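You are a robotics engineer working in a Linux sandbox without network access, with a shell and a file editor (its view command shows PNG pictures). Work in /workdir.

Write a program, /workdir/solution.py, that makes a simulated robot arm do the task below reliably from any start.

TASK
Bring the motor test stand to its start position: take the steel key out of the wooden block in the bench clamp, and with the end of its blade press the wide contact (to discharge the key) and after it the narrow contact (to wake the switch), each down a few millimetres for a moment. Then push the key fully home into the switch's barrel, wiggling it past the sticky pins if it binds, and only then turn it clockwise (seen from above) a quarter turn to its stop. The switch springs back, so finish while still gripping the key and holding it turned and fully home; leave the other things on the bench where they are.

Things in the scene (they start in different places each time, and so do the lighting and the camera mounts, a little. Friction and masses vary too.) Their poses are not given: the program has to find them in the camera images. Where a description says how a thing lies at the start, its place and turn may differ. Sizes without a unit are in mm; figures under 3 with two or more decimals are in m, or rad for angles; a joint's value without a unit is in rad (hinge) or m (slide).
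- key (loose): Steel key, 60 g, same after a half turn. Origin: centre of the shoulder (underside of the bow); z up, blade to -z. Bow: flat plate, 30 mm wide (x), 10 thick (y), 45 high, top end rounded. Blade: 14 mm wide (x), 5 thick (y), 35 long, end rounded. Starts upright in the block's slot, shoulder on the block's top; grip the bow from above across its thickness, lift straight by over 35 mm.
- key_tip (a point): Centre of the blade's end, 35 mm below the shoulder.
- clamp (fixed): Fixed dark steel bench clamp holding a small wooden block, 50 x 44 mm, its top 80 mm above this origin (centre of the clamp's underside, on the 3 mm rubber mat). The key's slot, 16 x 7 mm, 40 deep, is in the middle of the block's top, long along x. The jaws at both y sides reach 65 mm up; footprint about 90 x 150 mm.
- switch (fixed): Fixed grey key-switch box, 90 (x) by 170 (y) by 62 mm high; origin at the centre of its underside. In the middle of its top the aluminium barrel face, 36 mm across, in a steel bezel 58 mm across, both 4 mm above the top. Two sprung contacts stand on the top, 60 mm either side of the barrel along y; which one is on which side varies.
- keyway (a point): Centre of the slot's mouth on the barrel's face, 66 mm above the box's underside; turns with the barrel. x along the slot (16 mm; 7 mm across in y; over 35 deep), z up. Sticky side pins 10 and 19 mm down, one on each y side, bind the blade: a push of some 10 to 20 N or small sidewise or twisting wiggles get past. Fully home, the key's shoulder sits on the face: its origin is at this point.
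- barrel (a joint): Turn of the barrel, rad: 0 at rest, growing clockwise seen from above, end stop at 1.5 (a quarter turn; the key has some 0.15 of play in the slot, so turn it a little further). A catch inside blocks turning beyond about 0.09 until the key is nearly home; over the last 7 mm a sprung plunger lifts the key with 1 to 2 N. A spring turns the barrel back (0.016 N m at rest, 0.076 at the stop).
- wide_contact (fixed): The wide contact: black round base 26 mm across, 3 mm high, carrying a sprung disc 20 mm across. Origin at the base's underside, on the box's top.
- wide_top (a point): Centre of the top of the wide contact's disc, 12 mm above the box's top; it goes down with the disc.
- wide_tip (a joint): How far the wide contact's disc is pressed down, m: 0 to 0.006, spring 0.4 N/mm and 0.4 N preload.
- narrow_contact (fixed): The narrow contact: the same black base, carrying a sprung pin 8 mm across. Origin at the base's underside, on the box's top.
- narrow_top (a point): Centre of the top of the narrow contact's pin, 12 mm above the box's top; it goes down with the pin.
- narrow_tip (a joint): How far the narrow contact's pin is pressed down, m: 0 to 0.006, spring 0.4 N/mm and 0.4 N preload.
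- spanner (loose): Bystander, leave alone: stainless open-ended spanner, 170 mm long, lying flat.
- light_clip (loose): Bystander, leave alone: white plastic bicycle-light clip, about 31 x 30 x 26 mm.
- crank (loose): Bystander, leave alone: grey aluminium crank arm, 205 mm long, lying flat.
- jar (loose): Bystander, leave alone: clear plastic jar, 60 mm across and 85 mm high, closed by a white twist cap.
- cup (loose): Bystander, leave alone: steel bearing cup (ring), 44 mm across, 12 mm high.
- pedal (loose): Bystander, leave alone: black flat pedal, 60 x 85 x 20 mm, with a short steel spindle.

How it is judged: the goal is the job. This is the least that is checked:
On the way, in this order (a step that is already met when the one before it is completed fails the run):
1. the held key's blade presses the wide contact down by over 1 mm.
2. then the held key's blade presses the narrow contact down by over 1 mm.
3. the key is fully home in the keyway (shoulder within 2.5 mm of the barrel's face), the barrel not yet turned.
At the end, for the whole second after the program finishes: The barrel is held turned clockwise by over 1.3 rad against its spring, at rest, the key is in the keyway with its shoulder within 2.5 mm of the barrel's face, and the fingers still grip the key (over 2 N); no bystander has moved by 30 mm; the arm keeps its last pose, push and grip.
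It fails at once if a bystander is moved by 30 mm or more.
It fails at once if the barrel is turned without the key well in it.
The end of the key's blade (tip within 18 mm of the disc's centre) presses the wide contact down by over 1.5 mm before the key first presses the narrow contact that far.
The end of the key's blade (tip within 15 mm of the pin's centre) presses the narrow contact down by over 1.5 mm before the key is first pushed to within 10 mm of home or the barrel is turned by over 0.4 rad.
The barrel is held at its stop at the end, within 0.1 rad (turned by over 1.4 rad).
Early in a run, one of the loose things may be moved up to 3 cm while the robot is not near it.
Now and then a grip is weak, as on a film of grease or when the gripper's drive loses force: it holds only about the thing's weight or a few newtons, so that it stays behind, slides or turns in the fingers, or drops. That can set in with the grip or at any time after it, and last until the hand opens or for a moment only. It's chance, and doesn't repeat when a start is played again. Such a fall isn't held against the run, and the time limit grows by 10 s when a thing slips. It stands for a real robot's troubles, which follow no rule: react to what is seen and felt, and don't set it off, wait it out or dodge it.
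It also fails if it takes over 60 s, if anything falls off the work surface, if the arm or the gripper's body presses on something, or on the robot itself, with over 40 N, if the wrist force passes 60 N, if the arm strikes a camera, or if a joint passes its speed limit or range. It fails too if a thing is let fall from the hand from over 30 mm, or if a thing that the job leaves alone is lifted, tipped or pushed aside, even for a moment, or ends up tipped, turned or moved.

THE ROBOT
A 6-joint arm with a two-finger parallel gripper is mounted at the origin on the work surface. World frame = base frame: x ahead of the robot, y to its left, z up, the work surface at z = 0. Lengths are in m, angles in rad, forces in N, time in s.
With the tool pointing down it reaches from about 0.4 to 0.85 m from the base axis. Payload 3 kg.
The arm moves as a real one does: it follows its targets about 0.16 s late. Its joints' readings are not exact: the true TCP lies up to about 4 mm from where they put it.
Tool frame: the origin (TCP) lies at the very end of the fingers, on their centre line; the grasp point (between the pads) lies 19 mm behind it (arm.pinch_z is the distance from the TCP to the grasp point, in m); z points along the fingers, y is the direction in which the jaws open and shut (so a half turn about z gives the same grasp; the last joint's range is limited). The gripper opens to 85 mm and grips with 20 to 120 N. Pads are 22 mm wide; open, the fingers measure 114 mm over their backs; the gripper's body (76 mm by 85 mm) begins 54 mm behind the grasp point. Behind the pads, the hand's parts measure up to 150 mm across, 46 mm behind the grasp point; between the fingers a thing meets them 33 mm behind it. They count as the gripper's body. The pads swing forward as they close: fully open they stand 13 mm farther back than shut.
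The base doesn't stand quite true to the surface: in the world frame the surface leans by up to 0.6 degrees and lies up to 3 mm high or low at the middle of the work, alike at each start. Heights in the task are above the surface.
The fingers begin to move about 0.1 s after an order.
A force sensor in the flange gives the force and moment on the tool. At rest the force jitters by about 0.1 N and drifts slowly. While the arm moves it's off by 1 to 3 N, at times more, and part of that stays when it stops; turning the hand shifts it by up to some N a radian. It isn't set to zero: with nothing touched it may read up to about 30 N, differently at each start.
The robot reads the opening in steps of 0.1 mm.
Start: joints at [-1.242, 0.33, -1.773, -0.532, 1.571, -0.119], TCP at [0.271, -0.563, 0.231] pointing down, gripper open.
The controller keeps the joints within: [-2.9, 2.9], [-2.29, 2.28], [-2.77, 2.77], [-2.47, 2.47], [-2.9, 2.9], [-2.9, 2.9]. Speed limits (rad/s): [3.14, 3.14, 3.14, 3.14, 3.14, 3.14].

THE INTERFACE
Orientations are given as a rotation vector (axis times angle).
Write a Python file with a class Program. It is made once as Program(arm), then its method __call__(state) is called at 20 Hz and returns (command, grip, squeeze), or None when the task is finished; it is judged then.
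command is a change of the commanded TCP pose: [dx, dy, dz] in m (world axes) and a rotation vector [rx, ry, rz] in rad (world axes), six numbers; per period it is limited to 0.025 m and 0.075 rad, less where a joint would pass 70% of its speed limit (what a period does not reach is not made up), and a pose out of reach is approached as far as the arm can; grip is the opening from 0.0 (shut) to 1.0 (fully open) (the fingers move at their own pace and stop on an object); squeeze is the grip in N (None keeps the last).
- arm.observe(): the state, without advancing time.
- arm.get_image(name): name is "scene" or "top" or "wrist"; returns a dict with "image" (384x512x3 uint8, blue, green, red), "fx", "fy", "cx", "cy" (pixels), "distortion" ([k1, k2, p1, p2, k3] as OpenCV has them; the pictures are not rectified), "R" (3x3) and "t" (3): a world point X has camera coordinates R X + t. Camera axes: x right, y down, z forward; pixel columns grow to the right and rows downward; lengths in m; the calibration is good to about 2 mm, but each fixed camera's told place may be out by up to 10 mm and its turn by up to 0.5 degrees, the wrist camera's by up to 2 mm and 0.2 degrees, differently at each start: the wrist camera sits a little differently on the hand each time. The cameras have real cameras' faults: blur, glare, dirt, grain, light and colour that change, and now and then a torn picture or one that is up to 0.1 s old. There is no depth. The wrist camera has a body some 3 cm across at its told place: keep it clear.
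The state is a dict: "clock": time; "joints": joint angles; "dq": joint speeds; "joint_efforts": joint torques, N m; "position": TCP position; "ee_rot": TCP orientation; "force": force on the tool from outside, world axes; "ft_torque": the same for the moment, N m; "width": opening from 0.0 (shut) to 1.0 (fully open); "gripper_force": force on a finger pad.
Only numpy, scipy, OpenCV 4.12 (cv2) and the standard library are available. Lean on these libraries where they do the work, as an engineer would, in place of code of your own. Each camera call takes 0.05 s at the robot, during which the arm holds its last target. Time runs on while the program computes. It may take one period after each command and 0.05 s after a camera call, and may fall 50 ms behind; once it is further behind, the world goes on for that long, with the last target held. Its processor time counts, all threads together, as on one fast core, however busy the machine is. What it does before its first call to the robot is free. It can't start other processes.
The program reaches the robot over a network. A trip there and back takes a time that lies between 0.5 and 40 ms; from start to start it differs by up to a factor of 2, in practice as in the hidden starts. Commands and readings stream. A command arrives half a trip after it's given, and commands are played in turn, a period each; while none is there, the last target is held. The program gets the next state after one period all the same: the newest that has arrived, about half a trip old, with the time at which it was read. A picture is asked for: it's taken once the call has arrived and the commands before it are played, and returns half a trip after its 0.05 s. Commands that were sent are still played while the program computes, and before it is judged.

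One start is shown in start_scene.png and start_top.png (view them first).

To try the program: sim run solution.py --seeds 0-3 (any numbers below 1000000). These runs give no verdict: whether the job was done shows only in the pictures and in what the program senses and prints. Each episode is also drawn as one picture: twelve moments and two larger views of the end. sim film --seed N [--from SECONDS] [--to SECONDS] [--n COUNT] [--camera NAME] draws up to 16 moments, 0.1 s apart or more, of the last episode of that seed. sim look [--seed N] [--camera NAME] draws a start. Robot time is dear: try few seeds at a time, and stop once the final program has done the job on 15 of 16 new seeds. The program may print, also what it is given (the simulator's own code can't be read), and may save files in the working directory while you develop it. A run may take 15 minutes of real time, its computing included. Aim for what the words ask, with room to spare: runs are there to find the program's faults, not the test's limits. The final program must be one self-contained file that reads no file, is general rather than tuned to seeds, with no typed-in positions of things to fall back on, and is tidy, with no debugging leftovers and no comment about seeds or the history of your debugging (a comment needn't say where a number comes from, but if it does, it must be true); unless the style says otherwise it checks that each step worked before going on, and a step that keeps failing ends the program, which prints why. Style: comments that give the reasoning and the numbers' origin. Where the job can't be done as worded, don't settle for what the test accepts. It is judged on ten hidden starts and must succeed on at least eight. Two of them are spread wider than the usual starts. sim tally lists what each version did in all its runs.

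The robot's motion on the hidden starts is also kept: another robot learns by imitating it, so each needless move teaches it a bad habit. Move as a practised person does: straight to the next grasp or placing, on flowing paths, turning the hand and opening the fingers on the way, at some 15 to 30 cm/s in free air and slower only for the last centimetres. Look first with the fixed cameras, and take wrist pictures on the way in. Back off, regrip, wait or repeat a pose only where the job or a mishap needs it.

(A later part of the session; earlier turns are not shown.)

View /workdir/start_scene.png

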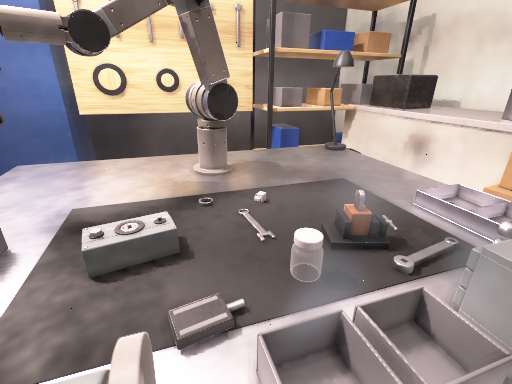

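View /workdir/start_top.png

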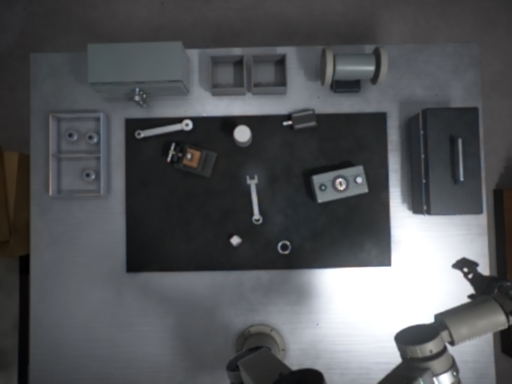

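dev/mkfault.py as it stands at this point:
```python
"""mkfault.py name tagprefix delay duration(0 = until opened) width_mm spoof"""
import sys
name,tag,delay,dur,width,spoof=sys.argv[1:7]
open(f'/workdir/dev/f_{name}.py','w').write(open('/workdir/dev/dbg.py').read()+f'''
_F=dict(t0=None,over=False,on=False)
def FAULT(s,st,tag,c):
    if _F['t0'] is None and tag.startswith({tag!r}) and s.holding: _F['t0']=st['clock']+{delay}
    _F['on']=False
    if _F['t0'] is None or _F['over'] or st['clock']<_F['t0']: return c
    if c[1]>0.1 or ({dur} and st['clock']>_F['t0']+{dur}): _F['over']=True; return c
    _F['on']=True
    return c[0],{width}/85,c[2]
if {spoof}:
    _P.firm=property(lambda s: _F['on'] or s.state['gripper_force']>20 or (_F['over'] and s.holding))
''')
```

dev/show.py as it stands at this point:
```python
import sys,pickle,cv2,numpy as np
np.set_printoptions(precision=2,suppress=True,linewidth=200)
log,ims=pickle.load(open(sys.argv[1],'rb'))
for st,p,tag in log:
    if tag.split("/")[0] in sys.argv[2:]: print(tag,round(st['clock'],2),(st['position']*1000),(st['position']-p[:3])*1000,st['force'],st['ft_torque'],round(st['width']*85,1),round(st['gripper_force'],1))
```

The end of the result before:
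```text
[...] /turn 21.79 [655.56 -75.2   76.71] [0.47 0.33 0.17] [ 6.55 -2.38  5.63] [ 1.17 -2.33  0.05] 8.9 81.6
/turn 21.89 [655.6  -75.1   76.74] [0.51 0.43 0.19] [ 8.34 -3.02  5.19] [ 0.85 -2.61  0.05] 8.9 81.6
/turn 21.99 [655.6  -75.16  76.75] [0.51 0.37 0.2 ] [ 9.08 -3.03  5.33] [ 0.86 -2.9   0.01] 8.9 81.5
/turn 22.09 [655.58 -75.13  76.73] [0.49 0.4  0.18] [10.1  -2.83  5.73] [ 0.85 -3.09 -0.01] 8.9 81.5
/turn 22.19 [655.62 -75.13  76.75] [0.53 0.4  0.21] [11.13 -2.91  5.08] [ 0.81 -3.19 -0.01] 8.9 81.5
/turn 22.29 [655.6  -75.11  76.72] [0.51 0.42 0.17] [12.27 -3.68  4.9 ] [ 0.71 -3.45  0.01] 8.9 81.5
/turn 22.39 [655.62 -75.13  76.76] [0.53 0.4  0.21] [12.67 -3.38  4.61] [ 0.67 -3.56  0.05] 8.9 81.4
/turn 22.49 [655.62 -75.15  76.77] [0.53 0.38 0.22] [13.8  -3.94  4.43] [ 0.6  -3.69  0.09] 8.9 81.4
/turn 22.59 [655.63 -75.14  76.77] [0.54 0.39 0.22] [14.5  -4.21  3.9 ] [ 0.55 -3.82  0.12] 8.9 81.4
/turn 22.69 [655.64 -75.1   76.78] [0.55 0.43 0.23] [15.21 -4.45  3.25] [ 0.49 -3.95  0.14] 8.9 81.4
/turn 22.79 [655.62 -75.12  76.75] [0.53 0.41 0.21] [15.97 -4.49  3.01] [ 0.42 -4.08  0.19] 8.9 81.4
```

```bash
cd /workdir; python3 dev/mkfault.py b enter 0.0 0 9.96 1; python3 dev/mkfault.py c seat_and_turn/turn 1.0 0 9.96 0; python3 dev/mkfault.py d press 0.0 0 9.96 1; python3 dev/mkfault.py e carry 0.8 0.2 9.99 0; i=19; for f in b c d e; do sim run dev/f_$f.py --seeds $i | grep -v drawn; i=$((i+1)); done
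```

```text
seed 19: ran (24.68 s)
  peaks (forces smoothed over 0.04 s; joint_speed as a share of its limit): {'wrist_N': 10.45, 'joint_speed': 0.26}
  printed:
    /workdir/data/r_6838217.pkl
    12.7 s: the key moved in the fingers; gripping it anew in the block.
    Stopped at 23.4 s: the fingers did not find the key upright in the slot.
    reach_key@0.0:4N take_key@4.3:10N carry@5.7:4N press@8.1:3N hop@9.0:10N press@10.1:3N hop@11.2:10N enter@12.1:3N put_back@12.7:5N take_key@22.1:1N @23.4:1N
    key [-16.4972   0.     -27.2251] turned 0.529 F [ 0.5 -0.4 -0.4] TCP-keyway [ 41.9 439.1  26.6] q6 0.68 grip 0
1 run
seed 20: ran (27.44 s)
  peaks (forces smoothed over 0.04 s; joint_speed as a share of its limit): {'wrist_N': 14.32, 'joint_speed': 0.47}
  printed:
    /workdir/data/r_9644496.pkl
    16.6 s: the gripper lost its force; gripping it anew in the keyway.
    20.6 s: the gripper lost its force; gripping it anew in the keyway.
    Done at 26.1 s: the key is home and held at the barrel's stop.
    reach_key@0.0:4N take_key@3.6:22N carry@5.0:6N press@6.8:4N hop@7.6:10N press@8.8:7N hop@9.7:12N enter@10.6:2N seat@12.3:12N turn@14.9:17N regrip@16.6:12N seat@20.1:2N regrip@20.6:3N seat@22.0:11N turn@23.4:18N @26.0:17N
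    key [ 0.4242  0.     -6.7313] turned 1.721 F [ 6.7 13.3  8.7] TCP-keyway [ 0.7 -0.1  6.7] q6 0.72 grip 83
1 run
seed 21: ran (18.92 s, 0.06 s of it while the program computed)
  peaks (forces smoothed over 0.04 s; joint_speed as a share of its limit): {'wrist_N': 20.7, 'joint_speed': 0.18}
  printed:
    /workdir/data/r_7112942.pkl
    8.9 s: the key moved in the fingers; gripping it anew in the block.
    Stopped at 17.6 s: the fingers did not find the key upright in the slot.
    reach_key@0.0:3N take_key@3.7:8N carry@5.0:3N press@7.1:6N hop@7.5:23N put_back@8.8:11N take_key@16.0:1N @17.6:1N
    key [-3.5345  0.     -6.45  ] turned 0.252 F [-0.2  0.3 -0. ] TCP-keyway [ 101.7 -325.9   22.1] q6 0.33 grip 0
1 run
seed 22: ran (8.52 s)
  peaks (forces smoothed over 0.04 s; joint_speed as a share of its limit): {'wrist_N': 10.47, 'joint_speed': 0.2}
  printed:
    /workdir/data/r_13098916.pkl
    7.2 s: the key left the fingers; gripping it anew in the block.
    Stopped at 7.2 s: the key fell, and a lying key cannot be gripped as the job needs.
    reach_key@0.0:4N take_key@4.5:10N carry@5.9:3N @7.2:2N
    key [  0.0827   0.     -11.3243] turned 0.095 F [ -1.1  -8.9 -14.9] TCP-keyway [ 22.  322.9  94.7] q6 -0.29 grip 0
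1 run
```

```bash
cd /workdir; python3 dev/show.py data/r_9644496.pkl seat_and_turn | awk '$2>15.6 && $2<23.5' | awk 'NR%2==0' | cut -c14-200; python3 dev/show.py data/r_6838217.pkl enter put_back take_key | awk '$2>12' | awk 'NR%3==0' | cut -c1-200;  sim film --seed 19 --from 12 --to 23 --n 12 --camera wrist
```

```text
/turn 15.69 [ 495.86 -183.54   81.62] [ 0.54 -0.1   0.18] [ 4.7  -0.9  14.29] [1.08 0.27 0.19] 8.5 85.8
/turn 15.79 [ 495.86 -183.54   81.61] [ 0.53 -0.1   0.17] [ 4.95  0.9  13.41] [1.28 0.24 0.2 ] 8.5 85.8
/turn 15.89 [ 495.84 -183.52   81.59] [ 0.52 -0.08  0.15] [ 5.1   2.46 14.95] [1.43 0.21 0.22] 8.5 85.8
/turn 15.99 [ 495.87 -183.51   81.62] [ 0.55 -0.07  0.18] [ 6.61  3.08 13.57] [1.57 0.07 0.24] 8.5 85.8
/turn 16.09 [ 495.82 -183.55   81.56] [ 0.5  -0.11  0.13] [ 7.09 -0.07  3.36] [ 0.7  -0.19  0.24] 9.9 4.8
/turn 16.19 [ 495.81 -183.52   81.56] [ 0.49 -0.08  0.15] [7.95 0.77 3.7 ] [ 0.75 -0.2   0.21] 9.9 4.7
/turn 16.29 [ 495.78 -183.51   81.52] [ 0.46 -0.07  0.12] [8.19 0.91 4.21] [ 0.81 -0.3   0.19] 9.9 4.8
/turn 16.39 [ 495.83 -183.52   81.59] [ 0.51 -0.08  0.19] [9.13 0.97 4.91] [ 0.79 -0.35  0.2 ] 9.9 4.9
/turn 16.49 [ 495.82 -183.56   81.58] [ 0.5  -0.11  0.18] [10.06  1.11  4.37] [ 0.81 -0.44  0.19] 9.9 4.9
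/regrip 16.59 [ 495.83 -183.53   81.58] [ 0.51 -0.08  0.18] [11.3   1.19  4.16] [ 0.77 -0.53  0.16] 9.9 4.9
/regrip 16.69 [ 495.85 -183.55   81.6 ] [ 0.53 -0.11  0.2 ] [11.79  2.14  3.57] [ 0.77 -0.61  0.14] 9.9 4.8
/regrip 16.79 [ 495.83 -183.51   81.56] [ 0.51 -0.07  0.16] [12.11  1.71  4.18] [ 0.73 -0.64  0.14] 9.9 4.8
/regrip 16.89 [ 495.85 -183.55   81.59] [ 0.53 -0.11  0.19] [12.03  1.38  3.72] [ 0.72 -0.65  0.14] 9.9 4.8
/regrip 16.99 [ 495.82 -183.55   81.58] [ 0.5  -0.1   0.17] [12.75  1.11  4.31] [ 0.66 -0.67  0.12] 9.9 4.8
/regrip 17.09 [ 495.84 -183.54   81.57] [ 0.52 -0.1   0.17] [11.49  1.5   3.85] [ 0.61 -0.68  0.13] 9.9 4.9
/regrip 17.19 [ 495.84 -183.56   81.6 ] [ 0.52 -0.12  0.19] [10.96  0.53  4.65] [ 0.56 -0.66  0.13] 9.9 5.0
/regrip 17.29 [ 495.84 -183.55   81.59] [ 0.52 -0.11  0.19] [10.77 -0.3   4.88] [ 0.53 -0.66  0.17] 9.9 5.1
/regrip 17.39 [ 495.84 -183.54   81.6 ] [ 0.52 -0.1   0.19] [10.51 -0.19  4.9 ] [ 0.52 -0.66  0.14] 9.9 5.2
/regrip 17.49 [ 495.82 -183.56   81.58] [ 0.5  -0.12  0.18] [10.17 -1.02  4.65] [ 0.5  -0.63  0.19] 9.9 5.2
/regrip 17.59 [ 495.84 -183.56   81.6 ] [ 0.52 -0.12  0.19] [ 9.92 -1.23  4.82] [ 0.51 -0.64  0.18] 9.9 5.1
/regrip 17.69 [ 495.85 -183.54   81.59] [ 0.53 -0.1   0.19] [ 9.04 -1.24  5.42] [ 0.48 -0.59  0.19] 9.9 4.9
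/regrip 17.79 [ 495.84 -183.56   81.59] [ 0.52 -0.12  0.19] [ 8.15 -1.79  5.89] [ 0.46 -0.54  0.18] 9.9 4.7
/regrip 17.89 [ 495.83 -183.54   81.57] [ 0.51 -0.1   0.17] [ 8.54 -2.95  4.54] [ 0.45 -0.52  0.18] 9.9 4.5
/regrip 17.99 [ 495.83 -183.55   81.57] [ 0.5  -0.11  0.17] [ 7.8  -3.1   5.46] [ 0.42 -0.5   0.18] 9.9 4.1
/regrip 18.09 [ 495.83 -183.55   81.58] [ 0.51 -0.11  0.18] [ 6.85 -3.66  5.46] [ 0.4  -0.46  0.15] 9.9 3.8
/regrip 18.19 [ 495.81 -183.55   81.58] [ 0.49 -0.11  0.18] [ 6.11 -4.85  4.54] [ 0.33 -0.26  0.15] 9.9 3.3
/regrip 18.29 [ 495.81 -183.59   81.57] [ 0.49 -0.15  0.17] [ 6.36 -5.67  4.07] [ 0.26 -0.17  0.13] 9.9 3.0
/regrip 18.39 [ 495.77 -183.55   81.54] [ 0.44 -0.11  0.13] [ 4.73 -6.77  3.08] [0.14 0.08 0.12] 9.9 2.7
/regrip 18.49 [ 495.79 -183.59   81.57] [ 0.47 -0.15  0.17] [ 5.08 -7.    3.99] [0.11 0.1  0.12] 9.9 2.5
/regrip 18.59 [ 495.79 -183.59   81.56] [ 0.47 -0.15  0.15] [ 4.95 -6.64  3.67] [0.08 0.1  0.1 ] 9.9 2.4
/regrip 18.69 [ 495.78 -183.58   81.56] [ 0.46 -0.14  0.15] [ 5.23 -7.06  3.8 ] [0.08 0.05 0.09] 9.9 2.3
/regrip/let_go 18.79 [ 495.8  -183.57   81.55] [ 0.47 -0.13  0.15] [ 5.08 -6.87  3.61] [0.07 0.05 0.1 ] 9.9 2.3
/regrip/let_go 18.89 [ 495.79 -183.61   81.56] [ 0.47 -0.17  0.16] [ 5.77 -7.61  2.28] [-0.14 -0.07  0.08] 11.4 0.0
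/regrip 18.99 [ 495.75 -183.57   81.53] [ 0.36 -0.11  0.26] [ 5.94 -7.5   2.26] [-0.13 -0.07  0.09] 21.9 0.0
/regrip 19.09 [ 495.77 -183.57   81.55] [0.07 0.   2.58] [ 6.   -7.47  2.23] [-0.13 -0.06  0.09] 22.0 0.0
/regrip 19.19 [ 495.78 -183.58   81.53] [0.08 0.   4.84] [ 6.08 -7.47  2.29] [-0.12 -0.07  0.11] 22.0 0.0
/regrip 19.29 [ 495.16 -183.26   79.64] [-0.54  0.31  3.08] [ 5.88 -7.49  2.16] [-0.11 -0.07  0.09] 22.0 0.0
/regrip 19.39 [ 494.7  -183.     76.94] [-1.    0.58  0.39] [ 5.7  -7.72  1.76] [-0.13 -0.07  0.09] 22.0 0.0
/regrip 19.49 [ 495.27 -183.31   76.55] [-0.42  0.27  0.  ] [ 5.35 -7.51  1.71] [-0.11 -0.06  0.08] 22.0 0.0
/regrip 19.59 [ 495.51 -183.42   76.44] [-0.18  0.16 -0.11] [ 5.73 -7.62  2.16] [-0.12 -0.06  0.09] 22.0 0.0
/regrip/close_on_key 19.69 [ 495.57 -183.47   76.41] [-0.13  0.11 -0.14] [ 5.55 -7.56  1.89] [-0.12 -0.06  0.1 ] 22.0 0.0
/regrip/close_on_key 19.79 [ 495.16 -183.28   76.06] [-0.53  0.3  -0.49] [ 5.96 -7.45  1.57] [-0.11 -0.08  0.1 ] 22.0 0.0
/regrip/close_on_key 19.89 [ 495.27 -183.3    76.17] [-0.43  0.28 -0.39] [ 5.73 -7.63  1.81] [-0.13 -0.07  0.12] 13.7 0.0
/regrip/key_movement 19.99 [ 495.34 -183.36   76.23] [-0.35  0.21 -0.32] [ 6.46 -8.93  1.81] [-0.43 -0.18  0.1 ] 9.0 81.1
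/seat 20.25 [ 495.31 -183.39   76.21] [-0.39  0.19  2.36] [ 6.77 -9.37  1.49] [-0.52 -0.29  0.11] 9.9 6.4
/seat 20.35 [ 495.48 -183.44   75.73] [-0.22  0.13  1.88] [ 5.85 -8.23  2.67] [-0.17 -0.08  0.09] 9.9 4.8
/seat 20.45 [ 495.63 -183.51   74.42] [-0.07  0.05  1.  ] [ 5.23 -7.25  2.42] [0.01 0.01 0.09] 9.9 4.7
/seat 20.55 [ 495.66 -183.51   73.87] [-0.04  0.01  1.  ] [ 5.13 -6.75  2.59] [0.1  0.07 0.1 ] 9.9 4.7
/regrip/let_go 20.65 [ 495.73 -183.58   73.49] [ 0.03 -0.07  0.78] [ 4.88 -6.42  2.43] [0.24 0.12 0.08] 9.9 4.7
/regrip/let_go 20.75 [ 495.78 -183.59   73.05] [ 0.08 -0.08  0.34] [ 4.29 -6.09  2.15] [0.34 0.19 0.09] 9.9 4.8
/regrip/let_go 20.85 [ 495.9  -183.64   72.91] [ 0.2  -0.13  0.21] [ 5.56 -7.95  1.84] [-0.13 -0.07  0.09] 18.3 0.0
/regrip 20.95 [ 495.93 -183.64   72.88] [ 0.24 -0.07 -0.99] [ 5.6  -8.07  1.84] [-0.13 -0.06  0.1 ] 22.0 0.0
/regrip 21.05 [ 495.92 -183.66   72.86] [ 0.23 -0.08 -4.66] [ 5.6  -7.95  1.93] [-0.13 -0.06  0.09] 22.0 0.0
/regrip 21.15 [ 495.93 -183.66   72.86] [ 0.24 -0.08 -5.83] [ 5.62 -8.14  1.86] [-0.12 -0.06  0.1 ] 22.0 0.0
/regrip 21.25 [ 495.63 -183.5    74.01] [-0.07  0.08 -4.68] [ 5.78 -7.77  1.07] [-0.11 -0.07  0.09] 22.0 0.0
/regrip 21.35 [ 495.15 -183.25   75.77] [-0.54  0.33 -2.92] [ 5.04 -7.93  1.87] [-0.12 -0.06  0.11] 22.0 0.0
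/regrip 21.45 [ 495.12 -183.23   76.98] [-0.58  0.35 -1.71] [ 5.12 -7.67  1.51] [-0.11 -0.07  0.06] 22.0 0.0
/regrip 21.55 [ 495.11 -183.22   77.56] [-0.59  0.36 -1.13] [ 5.34 -7.69  1.29] [-0.11 -0.06  0.08] 22.0 0.0
/regrip/close_on_key 21.65 [ 495.1  -183.22   77.85] [-0.59  0.36 -0.83] [ 5.2  -7.75  1.2 ] [-0.11 -0.05  0.09] 22.0 0.0
/regrip/close_on_key 21.75 [ 495.09 -183.21   78.  ] [-0.6   0.37 -0.69] [ 5.13 -8.29  1.66] [-0.17 -0.07  0.08] 20.6 0.1
/regrip/key_movement 21.85 [ 495.09 -183.35   78.14] [-0.61  0.23 -0.55] [ 7.06 -9.78  1.61] [-0.59 -0.48  0.09] 9.0 81.4
/seat 22.03 [ 495.1  -183.38   78.21] [-0.59  0.2   3.27] [ 6.59 -9.47  1.  ] [-0.51 -0.36  0.08] 9.0 81.5
/seat 22.21 [ 495.11 -183.36   78.21] [-0.59  0.22  3.3 ] [ 6.62 -9.54  0.83] [-0.49 -0.36  0.09] 9.0 81.5
/seat 22.31 [ 495.09 -183.38   78.15] [-0.63  0.17  3.3 ] [ 7.18 -9.41  3.39] [-0.53 -0.37  0.09] 9.0 81.7
/seat 22.41 [ 495.29 -183.51   77.15] [-0.45  0.01  2.83] [ 4.91 -7.25  3.1 ] [0.06 0.11 0.1 ] 9.0 81.7
/seat 22.51 [ 495.42 -183.6    76.04] [-0.35 -0.13  1.72] [ 3.87 -5.94  3.38] [0.34 0.26 0.08] 9.0 81.8
/seat 22.61 [ 495.51 -183.58   75.12] [-0.3  -0.16  1.  ] [ 4.35 -5.54  3.77] [0.33 0.26 0.1 ] 9.0 81.8
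/seat 22.71 [ 495.5  -183.54   74.58] [-0.34 -0.18  1.  ] [ 4.54 -5.59  3.4 ] [0.33 0.27 0.1 ] 9.0 81.8
/seat 22.81 [ 495.57 -183.54   74.22] [-0.29 -0.21  1.  ] [ 4.46 -5.93  3.54] [0.35 0.29 0.11] 9.0 81.8
/seat 22.91 [ 495.64 -183.53   73.74] [-0.23 -0.22  1.  ] [ 4.36 -5.54  3.64] [0.38 0.29 0.11] 9.0 81.8
/seat 23.01 [ 495.71 -183.52   73.32] [-0.18 -0.21  1.  ] [ 3.78 -5.    3.87] [0.5  0.37 0.1 ] 9.0 81.9
/seat 23.11 [ 495.74 -183.54   72.85] [-0.14 -0.23  1.  ] [ 3.75 -4.62  3.49] [0.62 0.43 0.1 ] 9.0 81.8
/seat 23.21 [ 495.82 -183.54   72.42] [-0.06 -0.23  1.  ] [ 3.42 -4.01  3.89] [0.75 0.51 0.1 ] 9.0 81.8
/seat/check_pushed_key/key_movement 23.31 [ 496.04 -183.66   72.28] [ 0.16 -0.35  0.2 ] [ 1.09 -1.98 10.36] [1.18 0.98 0.09] 9.0 82.8
/turn 23.49 [ 496.27 -183.8    72.2 ] [ 0.39 -0.49  0.12] [ 1.74 -2.08 12.52] [1.16 0.84 0.11] 9.0 83.3
enter/until_below 12.28 [ 555.72 -247.68  123.74] [ 2.31 -3.13  9.86] [-4.57 -8.4   8.1 ] [0.12 0.11 0.16] 8.9 79.2
enter/until_below 12.43 [ 554.7  -245.55  119.45] [ 1.26 -1.    5.64] [-5.16 -7.97  8.07] [0.17 0.22 0.17] 9.9 1.6
put_back 12.66 [ 553.97 -244.89  115.34] [ 0.53 -0.33  1.27] [-4.49 -9.27 10.89] [0.01 0.07 0.14] 9.9 1.5
put_back 12.88 [ 553.54 -244.68  114.15] [  0.1   -0.12 -13.52] [-4.35 -9.36  9.28] [-0.08  0.02  0.15] 9.9 2.6
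put_back 13.03 [ 552.45 -243.99  115.28] [ -0.99   0.56 -45.51] [ -3.51 -10.83   6.47] [-0.37 -0.22  0.17] 9.9 5.7
put_back 13.18 [ 550.35 -242.74  134.84] [ -3.39  -0.93 -47.8 ] [-3.03 -8.75  7.88] [0.06 0.09 0.16] 9.9 0.4
put_back 13.33 [ 551.14 -242.37  162.87] [ -4.4  -17.02 -21.81] [-4.55 -8.91  8.73] [0.06 0.09 0.16] 9.9 0.0
put_back 13.48 [ 552.68 -234.12  176.76] [ -6.43 -41.36  -7.92] [-4.85 -9.63  8.22] [0.05 0.12 0.17] 9.9 0.0
put_back 13.63 [ 558.76 -212.55  184.03] [ -4.59 -58.45  -0.64] [-5.04 -9.78  9.03] [0.05 0.11 0.15] 9.9 0.0
put_back 13.78 [ 561.35 -177.07  182.73] [ -6.24 -61.74  -1.95] [-4.35 -8.35  8.55] [0.08 0.09 0.15] 9.9 0.0
put_back 13.93 [ 565.52 -138.9   182.72] [ -6.31 -62.34  -1.95] [-4.46 -8.05  8.62] [0.1  0.11 0.16] 9.9 0.0
put_back 14.08 [ 569.78 -100.22  182.77] [ -6.3  -62.43  -1.91] [-4.01 -9.2   8.24] [0.11 0.1  0.16] 9.9 0.0
put_back 14.23 [574.01 -61.51 182.77] [ -6.32 -62.49  -1.91] [-3.51 -8.5   8.97] [0.12 0.09 0.15] 9.9 0.0
put_back 14.38 [576.87 -22.56 182.79] [ -7.7  -62.3   -1.88] [-4.29 -9.52  9.43] [0.13 0.09 0.17] 9.9 0.0
put_back 14.53 [580.45  16.18 184.68] [ -8.37 -62.33   0.01] [-5.23 -9.03  8.71] [0.12 0.09 0.16] 9.9 0.0
put_back 14.68 [585.66  54.74 186.01] [ -7.4  -62.54   1.34] [-4.39 -8.51  9.23] [0.13 0.08 0.16] 9.9 0.0
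put_back 14.83 [589.86  93.38 186.  ] [ -7.32 -61.48   1.32] [-4.61 -8.59  9.8 ] [0.11 0.09 0.17] 9.9 0.0
put_back 14.98 [594.09 131.73 186.08] [ -5.99 -49.64   1.4 ] [-3.03 -7.8   9.03] [0.16 0.09 0.14] 9.9 0.0
put_back 15.13 [597.45 164.9  186.09] [ -3.68 -26.06   1.42] [-3.76 -7.84  9.09] [0.19 0.07 0.15] 9.9 0.0
put_back 15.37 [600.1  188.81 185.71] [-1.35 -2.57  1.25] [-3.88 -8.48  9.47] [0.18 0.08 0.14] 9.9 0.0
put_back 15.6 [601.08 191.28 184.86] [-7.22  3.5  10.46] [-4.13 -9.28  9.01] [0.17 0.08 0.13] 9.9 0.0
put_back 15.75 [602.28 191.52 178.96] [-7.76  4.64 22.82] [-3.77 -8.89  9.63] [0.14 0.1  0.13] 9.9 0.0
put_back 15.9 [608.54 191.38 166.77] [-1.5   4.5  15.62] [-4.24 -8.3   9.22] [0.15 0.07 0.13] 9.9 0.0
put_back/enter/until_below 16.05 [611.24 189.43 156.33] [1.21 2.55 7.93] [-3.75 -7.76  8.37] [0.14 0.06 0.14] 9.9 0.0
put_back/enter/until_below 16.2 [610.82 187.98 151.59] [0.78 1.1  5.94] [-4.11 -8.33  9.37] [0.15 0.08 0.13] 9.9 0.0
put_back/enter 16.35 [610.46 187.27 147.45] [0.61 0.46 1.8 ] [-4.21 -8.38  8.94] [0.16 0.08 0.13] 9.9 0.0
put_back/enter 16.5 [610.19 186.99 146.03] [0.35 0.18 2.  ] [-4.08 -8.27  9.08] [0.16 0.06 0.13] 9.9 0.0
put_back/enter 16.65 [610.03 186.89 144.78] [0.18 0.07 2.  ] [-4.11 -8.38  9.19] [0.14 0.07 0.13] 9.9 0.0
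put_back/enter 16.8 [609.97 186.87 143.62] [0.12 0.06 2.  ] [-4.54 -8.38  9.31] [0.15 0.07 0.14] 9.9 0.0
put_back/enter 16.95 [609.9  186.84 142.29] [0.06 0.03 2.  ] [-4.33 -8.38  9.68] [0.16 0.07 0.12] 9.9 0.0
put_back/enter 17.1 [609.92 186.81 141.01] [ 0.08 -0.    2.  ] [-4.03 -8.75  9.39] [0.16 0.08 0.11] 9.9 0.0
put_back/enter 17.25 [609.91 186.84 139.77] [0.07 0.02 2.  ] [-4.09 -8.48  9.11] [0.16 0.07 0.14] 9.9 0.0
put_back 17.4 [609.91 186.84 138.49] [ 0.11 -0.01  3.3 ] [-4.87 -8.36  8.89] [0.16 0.08 0.14] 9.9 0.0
put_back 17.55 [609.89 186.84 136.5 ] [ 0.7  -0.33  3.3 ] [-4.37 -8.64  8.51] [0.15 0.07 0.12] 9.9 0.0
put_back 17.7 [609.67 186.77 134.46] [ 2.04 -1.24  3.3 ] [-3.73 -8.77  8.74] [0.13 0.08 0.15] 9.9 0.0
put_back 17.85 [608.82 186.64 132.29] [ 3.31 -2.5   3.3 ] [-4.18 -9.21  8.62] [0.14 0.06 0.16] 9.9 0.0
put_back 18.0 [607.42 186.39 130.22] [ 4.07 -3.9   3.3 ] [-4.15 -8.89  9.09] [0.15 0.06 0.14] 9.9 0.0
put_back 18.15 [605.73 186.29 128.15] [ 4.54 -5.16  3.3 ] [-3.38 -8.92  8.85] [0.13 0.07 0.12] 9.9 0.0
put_back 18.3 [603.13 188.83 126.01] [ 4.1  -3.78  3.3 ] [-4.08 -8.89  9.12] [0.15 0.07 0.14] 9.9 0.0
put_back 18.45 [600.64 191.14 123.96] [ 3.62 -2.55  3.3 ] [-3.75 -8.71  8.88] [0.15 0.08 0.12] 9.9 0.0
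put_back 18.6 [598.35 192.85 121.87] [ 2.57 -1.51  3.3 ] [-3.96 -9.    8.93] [0.14 0.07 0.14] 9.9 0.0
put_back 18.75 [596.59 193.92 119.74] [ 1.16 -0.62  3.3 ] [-3.93 -8.55  9.06] [0.16 0.06 0.13] 9.9 0.0
put_back 18.9 [595.74 194.43 117.63] [ 0.31 -0.11  3.3 ] [-3.8  -8.4   9.17] [0.16 0.06 0.15] 9.9 0.0
put_back 19.05 [595.51 194.53 115.53] [ 0.08 -0.02  3.3 ] [-3.61 -8.44  9.23] [0.16 0.07 0.13] 9.9 0.0
put_back 19.2 [595.49 194.57 113.44] [0.06 0.03 3.3 ] [-3.72 -8.59  9.07] [0.15 0.06 0.12] 9.9 0.0
put_back 19.35 [595.45 194.59 111.34] [0.03 0.05 3.19] [-4.28 -8.23  9.43] [0.14 0.06 0.11] 9.9 0.0
put_back 19.5 [595.48 194.56 109.27] [0.05 0.01 1.3 ] [-3.92 -8.39  9.27] [0.14 0.07 0.13] 9.9 0.0
put_back 19.65 [595.45 194.57 108.21] [0.02 0.02 1.3 ] [-4.15 -8.5   9.35] [0.15 0.06 0.13] 9.9 0.0
put_back 19.8 [595.48 194.59 107.38] [0.06 0.04 1.3 ] [-4.21 -8.89  9.19] [0.17 0.08 0.15] 9.9 0.0
put_back 19.95 [595.49 194.56 106.55] [0.07 0.01 1.3 ] [-4.04 -8.98  9.6 ] [0.16 0.08 0.12] 9.9 0.0
put_back 20.1 [595.47 194.57 105.71] [0.05 0.02 1.3 ] [-4.43 -8.58  8.47] [0.14 0.06 0.13] 9.9 0.0
put_back 20.25 [595.48 194.58 104.9 ] [0.06 0.04 1.3 ] [-3.86 -8.36  9.13] [0.15 0.08 0.12] 9.9 0.0
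put_back 20.4 [595.49 194.58 104.09] [0.06 0.03 1.3 ] [-4.   -8.25  9.19] [0.15 0.06 0.12] 9.9 0.0
put_back 20.55 [595.48 194.52 103.21] [ 0.05 -0.02  1.3 ] [-3.83 -8.26  8.57] [0.15 0.08 0.12] 9.9 0.0
put_back 20.7 [595.48 194.57 102.38] [0.05 0.03 1.3 ] [-3.99 -8.59  8.79] [0.15 0.07 0.13] 9.9 0.0
put_back 20.85 [595.47 194.56 101.53] [0.04 0.02 1.3 ] [-4.15 -8.47  9.22] [0.14 0.07 0.11] 9.9 0.0
put_back 21.0 [595.48 194.55 100.69] [0.05 0.   1.3 ] [-4.2  -8.52  9.  ] [0.15 0.05 0.13] 9.9 0.0
put_back 21.15 [595.48 194.61  99.88] [0.05 0.06 1.3 ] [-3.9  -8.79  9.25] [0.15 0.09 0.13] 9.9 0.0
put_back 21.3 [595.49 194.55  99.05] [0.07 0.01 1.3 ] [-3.85 -8.47  8.92] [0.16 0.08 0.12] 9.9 0.0
put_back/let_go 21.45 [595.46 194.56  98.17] [0.04 0.01 0.42] [-4.01 -8.96  9.13] [0.15 0.06 0.12] 9.9 0.0
put_back/let_go 21.6 [595.49 194.55  97.8 ] [0.06 0.01 0.05] [-4.14 -8.86  9.11] [0.15 0.06 0.12] 25.7 0.0
put_back 21.75 [595.5  194.55  97.75] [0.07 0.01 0.76] [-4.05 -8.9   9.07] [0.16 0.06 0.12] 40.0 0.0
put_back 21.9 [595.52 194.55  97.53] [0.09 0.   4.86] [-4.06 -8.86  9.23] [0.15 0.06 0.15] 40.0 0.0
take_key/close_on_key 22.05 [595.57 194.59  94.99] [0.15 0.05 3.06] [-4.34 -9.04  9.16] [0.14 0.07 0.14] 40.0 0.0
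take_key/close_on_key 22.2 [595.35 194.53  92.31] [-0.08 -0.01  0.38] [-3.61 -8.78  8.45] [0.16 0.06 0.14] 40.0 0.0
take_key/close_on_key 22.35 [595.44 194.57  91.94] [0.01 0.02 0.01] [-3.78 -8.7   8.76] [0.15 0.07 0.13] 24.3 0.0
take_key/close_on_key 22.5 [595.46 194.57  91.89] [ 0.03  0.03 -0.04] [-3.72 -8.59  8.94] [0.14 0.07 0.13] 1.9 0.0
take_key/close_on_key 22.65 [595.46 194.55  91.88] [ 0.04  0.01 -0.05] [-3.77 -8.68  8.94] [0.15 0.08 0.14] 0.0 0.0
take_key/close_on_key 22.8 [595.44 194.58  91.87] [ 0.02  0.03 -0.05] [-3.83 -8.67  8.82] [0.13 0.07 0.14] 0.0 0.0
take_key/close_on_key 22.95 [595.46 194.55  91.86] [ 0.04  0.   -0.07] [-3.83 -8.79  8.89] [0.15 0.08 0.11] 0.0 0.0
take_key/close_on_key 23.1 [595.45 194.57  91.89] [ 0.03  0.02 -0.04] [-3.89 -8.5   8.91] [0.13 0.05 0.13] 0.0 0.0
take_key/close_on_key 23.25 [595.45 194.56  91.9 ] [ 0.03  0.01 -0.03] [-3.88 -8.69  8.89] [0.16 0.05 0.12] 0.0 0.0
picture: /workdir/pics/part_2_19.png
```

```bash
cd /workdir; python3 dev/show.py data/r_7112942.pkl carry press hop put_back | awk '$2>6.6 && $2<11' | awk 'NR%2==0' | cut -c1-200;  sim film --seed 21 --from 6.8 --to 11 --n 12 --camera wrist
```

View /workdir/pics/part_2_19.png

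```text
carry/until_below 6.69 [574.13 123.74 160.29] [ 0.89 -6.19  9.45] [-6.41  5.46 -0.79] [-0.11 -0.13  0.09] 8.9 79.0
carry/until_below 6.79 [573.79 126.99 160.73] [ 0.46 -3.18 18.68] [-6.74  5.3  -1.29] [-0.16 -0.13  0.09] 8.9 79.0
carry/until_below 6.89 [574.33 128.91 157.4 ] [ 1.   -1.26 24.15] [-5.52  6.   -0.79] [-0.12 -0.14  0.08] 8.9 79.0
carry/until_below 6.99 [574.02 129.73 148.53] [ 0.69 -0.44 21.65] [-5.88  6.24 -1.79] [-0.15 -0.13  0.06] 8.9 79.0
press/until_below 7.09 [573.73 130.02 138.92] [ 0.38 -0.17 15.55] [-5.84  5.48 -1.71] [-0.13 -0.11  0.05] 8.9 79.0
press/until_below 7.29 [573.38 130.13 126.11] [-0.17 -0.36  5.03] [-5.11  5.06 -2.39] [-0.14 -0.13  0.07] 8.9 79.0
press/until_below 7.39 [573.45 130.21 124.22] [-0.31 -0.58  5.43] [-5.25  4.97 -1.07] [-0.13 -0.13  0.06] 9.9 0.3
press/until_below 7.49 [573.83 130.43 122.45] [ 0.06 -0.37  3.8 ] [-6.18  4.26  4.41] [-0.31 -0.02  0.06] 9.9 2.3
hop 7.59 [574.9  130.57 121.54] [ 1.13 -0.23  1.55] [-8.43  2.71 17.13] [-0.79  0.44  0.08] 9.9 9.1
hop 7.69 [575.41 130.43 121.23] [ 1.08 -0.55 -4.78] [-8.82  2.37 20.76] [-0.92  0.57  0.06] 9.9 10.6
hop 7.79 [575.43 130.46 121.24] [ -0.68  -1.17 -10.79] [-8.87  2.56 20.11] [-0.9   0.6   0.07] 9.9 10.7
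hop 7.89 [574.21 130.35 121.13] [ -3.48  -4.   -12.24] [-5.75  5.11  3.43] [-0.34 -0.15  0.07] 9.9 1.8
hop 7.99 [572.07 130.73 122.14] [ -9.06 -12.24 -11.23] [-6.56  5.91 -1.47] [-0.17 -0.12  0.06] 9.9 0.2
hop 8.09 [574.85 133.32 127.2 ] [-12.61 -25.58  -6.16] [-6.28  5.32 -0.8 ] [-0.15 -0.14  0.09] 9.9 0.1
hop 8.19 [579.09 139.99 132.16] [-16.91 -40.34  -1.21] [-6.06  4.83 -1.55] [-0.18 -0.12  0.07] 9.9 0.1
hop 8.29 [585.72 152.86 136.17] [-19.39 -50.36   2.81] [-5.89  5.26 -1.52] [-0.19 -0.14  0.09] 9.9 0.3
hop 8.39 [593.11 171.04 136.52] [-19.84 -51.89   3.15] [-6.02  3.21 -1.47] [-0.51  0.01  0.08] 9.9 9.3
hop 8.49 [601.81 192.23 136.92] [-16.38 -43.86   3.77] [-6.68  3.35  0.74] [-0.56  0.01  0.06] 9.9 11.7
hop 8.59 [609.7  212.6  136.96] [-10.69 -29.41   5.32] [-6.06  4.11  0.08] [-0.44 -0.02  0.06] 9.9 11.9
hop/steady/spot_switch/key_movement 8.69 [615.79 228.44 136.9 ] [ -2.46 -13.88   9.92] [-5.04  5.31 -0.26] [-0.43  0.01  0.07] 9.9 12.4
put_back 8.97 [619.57 243.01 131.54] [1.31 0.69 3.71] [-4.72  9.24  8.6 ] [ 0.32 -0.37  0.07] 9.9 12.1
put_back 9.07 [619.09 243.02 129.88] [ 0.84  0.7  -2.86] [-5.81  5.83 -0.69] [-0.14 -0.13  0.07] 9.9 0.0
put_back 9.18 [619.05 242.98 129.54] [  0.79   0.66 -12.18] [-5.7   6.05 -0.52] [-0.13 -0.13  0.06] 9.9 0.0
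put_back 9.28 [619.02 243.01 129.68] [  0.74   0.79 -21.01] [-5.77  5.66 -1.53] [-0.14 -0.12  0.05] 9.9 0.0
put_back 9.38 [616.73 242.34 133.31] [ -2.12   2.72 -22.29] [-6.12  5.94 -0.76] [-0.14 -0.11  0.07] 9.9 0.0
put_back 9.47 [616.58 242.35 142.35] [ -4.2   11.56 -14.1 ] [-5.44  5.68  0.16] [-0.12 -0.15  0.08] 9.9 0.0
put_back 9.57 [617.08 242.46 150.41] [-7.33 28.23 -6.04] [-5.41  5.8  -0.18] [-0.14 -0.16  0.08] 9.9 0.0
put_back 9.68 [618.65 237.61 154.53] [-10.75  46.19  -1.92] [-5.95  7.22 -0.48] [-0.09 -0.13  0.06] 9.9 0.0
put_back 9.78 [624.29 224.14 158.26] [-10.64  58.01   1.81] [-6.01  6.4  -0.31] [-0.1  -0.15  0.09] 9.9 0.0
put_back 9.88 [628.97 203.38 158.5 ] [-11.52  62.65   2.05] [-5.09  6.45 -2.2 ] [-0.14 -0.1   0.06] 9.9 0.0
put_back 9.97 [633.73 179.46 157.84] [-12.32  64.13   1.39] [-5.58  4.98 -1.9 ] [-0.15 -0.14  0.07] 9.9 0.0
put_back 10.07 [638.98 154.44 157.56] [-12.63  64.52   1.11] [-4.72  6.36 -1.54] [-0.14 -0.14  0.07] 9.9 0.0
put_back 10.18 [644.4  129.12 157.5 ] [-12.77  64.59   1.05] [-5.67  4.75 -0.07] [-0.15 -0.14  0.07] 9.9 0.0
put_back 10.28 [648.99 103.7  157.53] [-13.73  64.57   1.08] [-6.1   5.73 -0.33] [-0.16 -0.15  0.09] 9.9 0.0
put_back 10.38 [653.65  78.34 158.75] [-14.64  64.61   2.3 ] [-6.06  6.18 -0.53] [-0.14 -0.11  0.09] 9.9 0.0
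put_back 10.47 [660.19  52.97 161.13] [-13.66  64.64   4.68] [-5.98  5.55 -0.67] [-0.15 -0.14  0.1 ] 9.9 0.0
put_back 10.57 [665.63  27.62 161.12] [-13.78  64.68   4.67] [-5.48  6.42 -1.07] [-0.13 -0.13  0.11] 9.9 0.0
put_back 10.68 [671.27   2.24 161.27] [-13.69  64.7    4.82] [-5.57  5.67  0.19] [-0.14 -0.12  0.12] 9.9 0.0
put_back 10.78 [676.86 -23.13 161.28] [-13.65  64.7    4.83] [-5.58  5.7   0.3 ] [-0.14 -0.13  0.12] 9.9 0.0
put_back 10.88 [682.5  -48.51 161.38] [-13.15  62.76   4.93] [-5.33  5.89 -1.22] [-0.15 -0.11  0.11] 9.9 0.0
put_back 10.97 [688.06 -73.78 161.44] [-11.44  55.14   4.99] [-6.68  6.31 -0.13] [-0.14 -0.13  0.13] 9.9 0.0
picture: /workdir/pics/part_3_21.png
```

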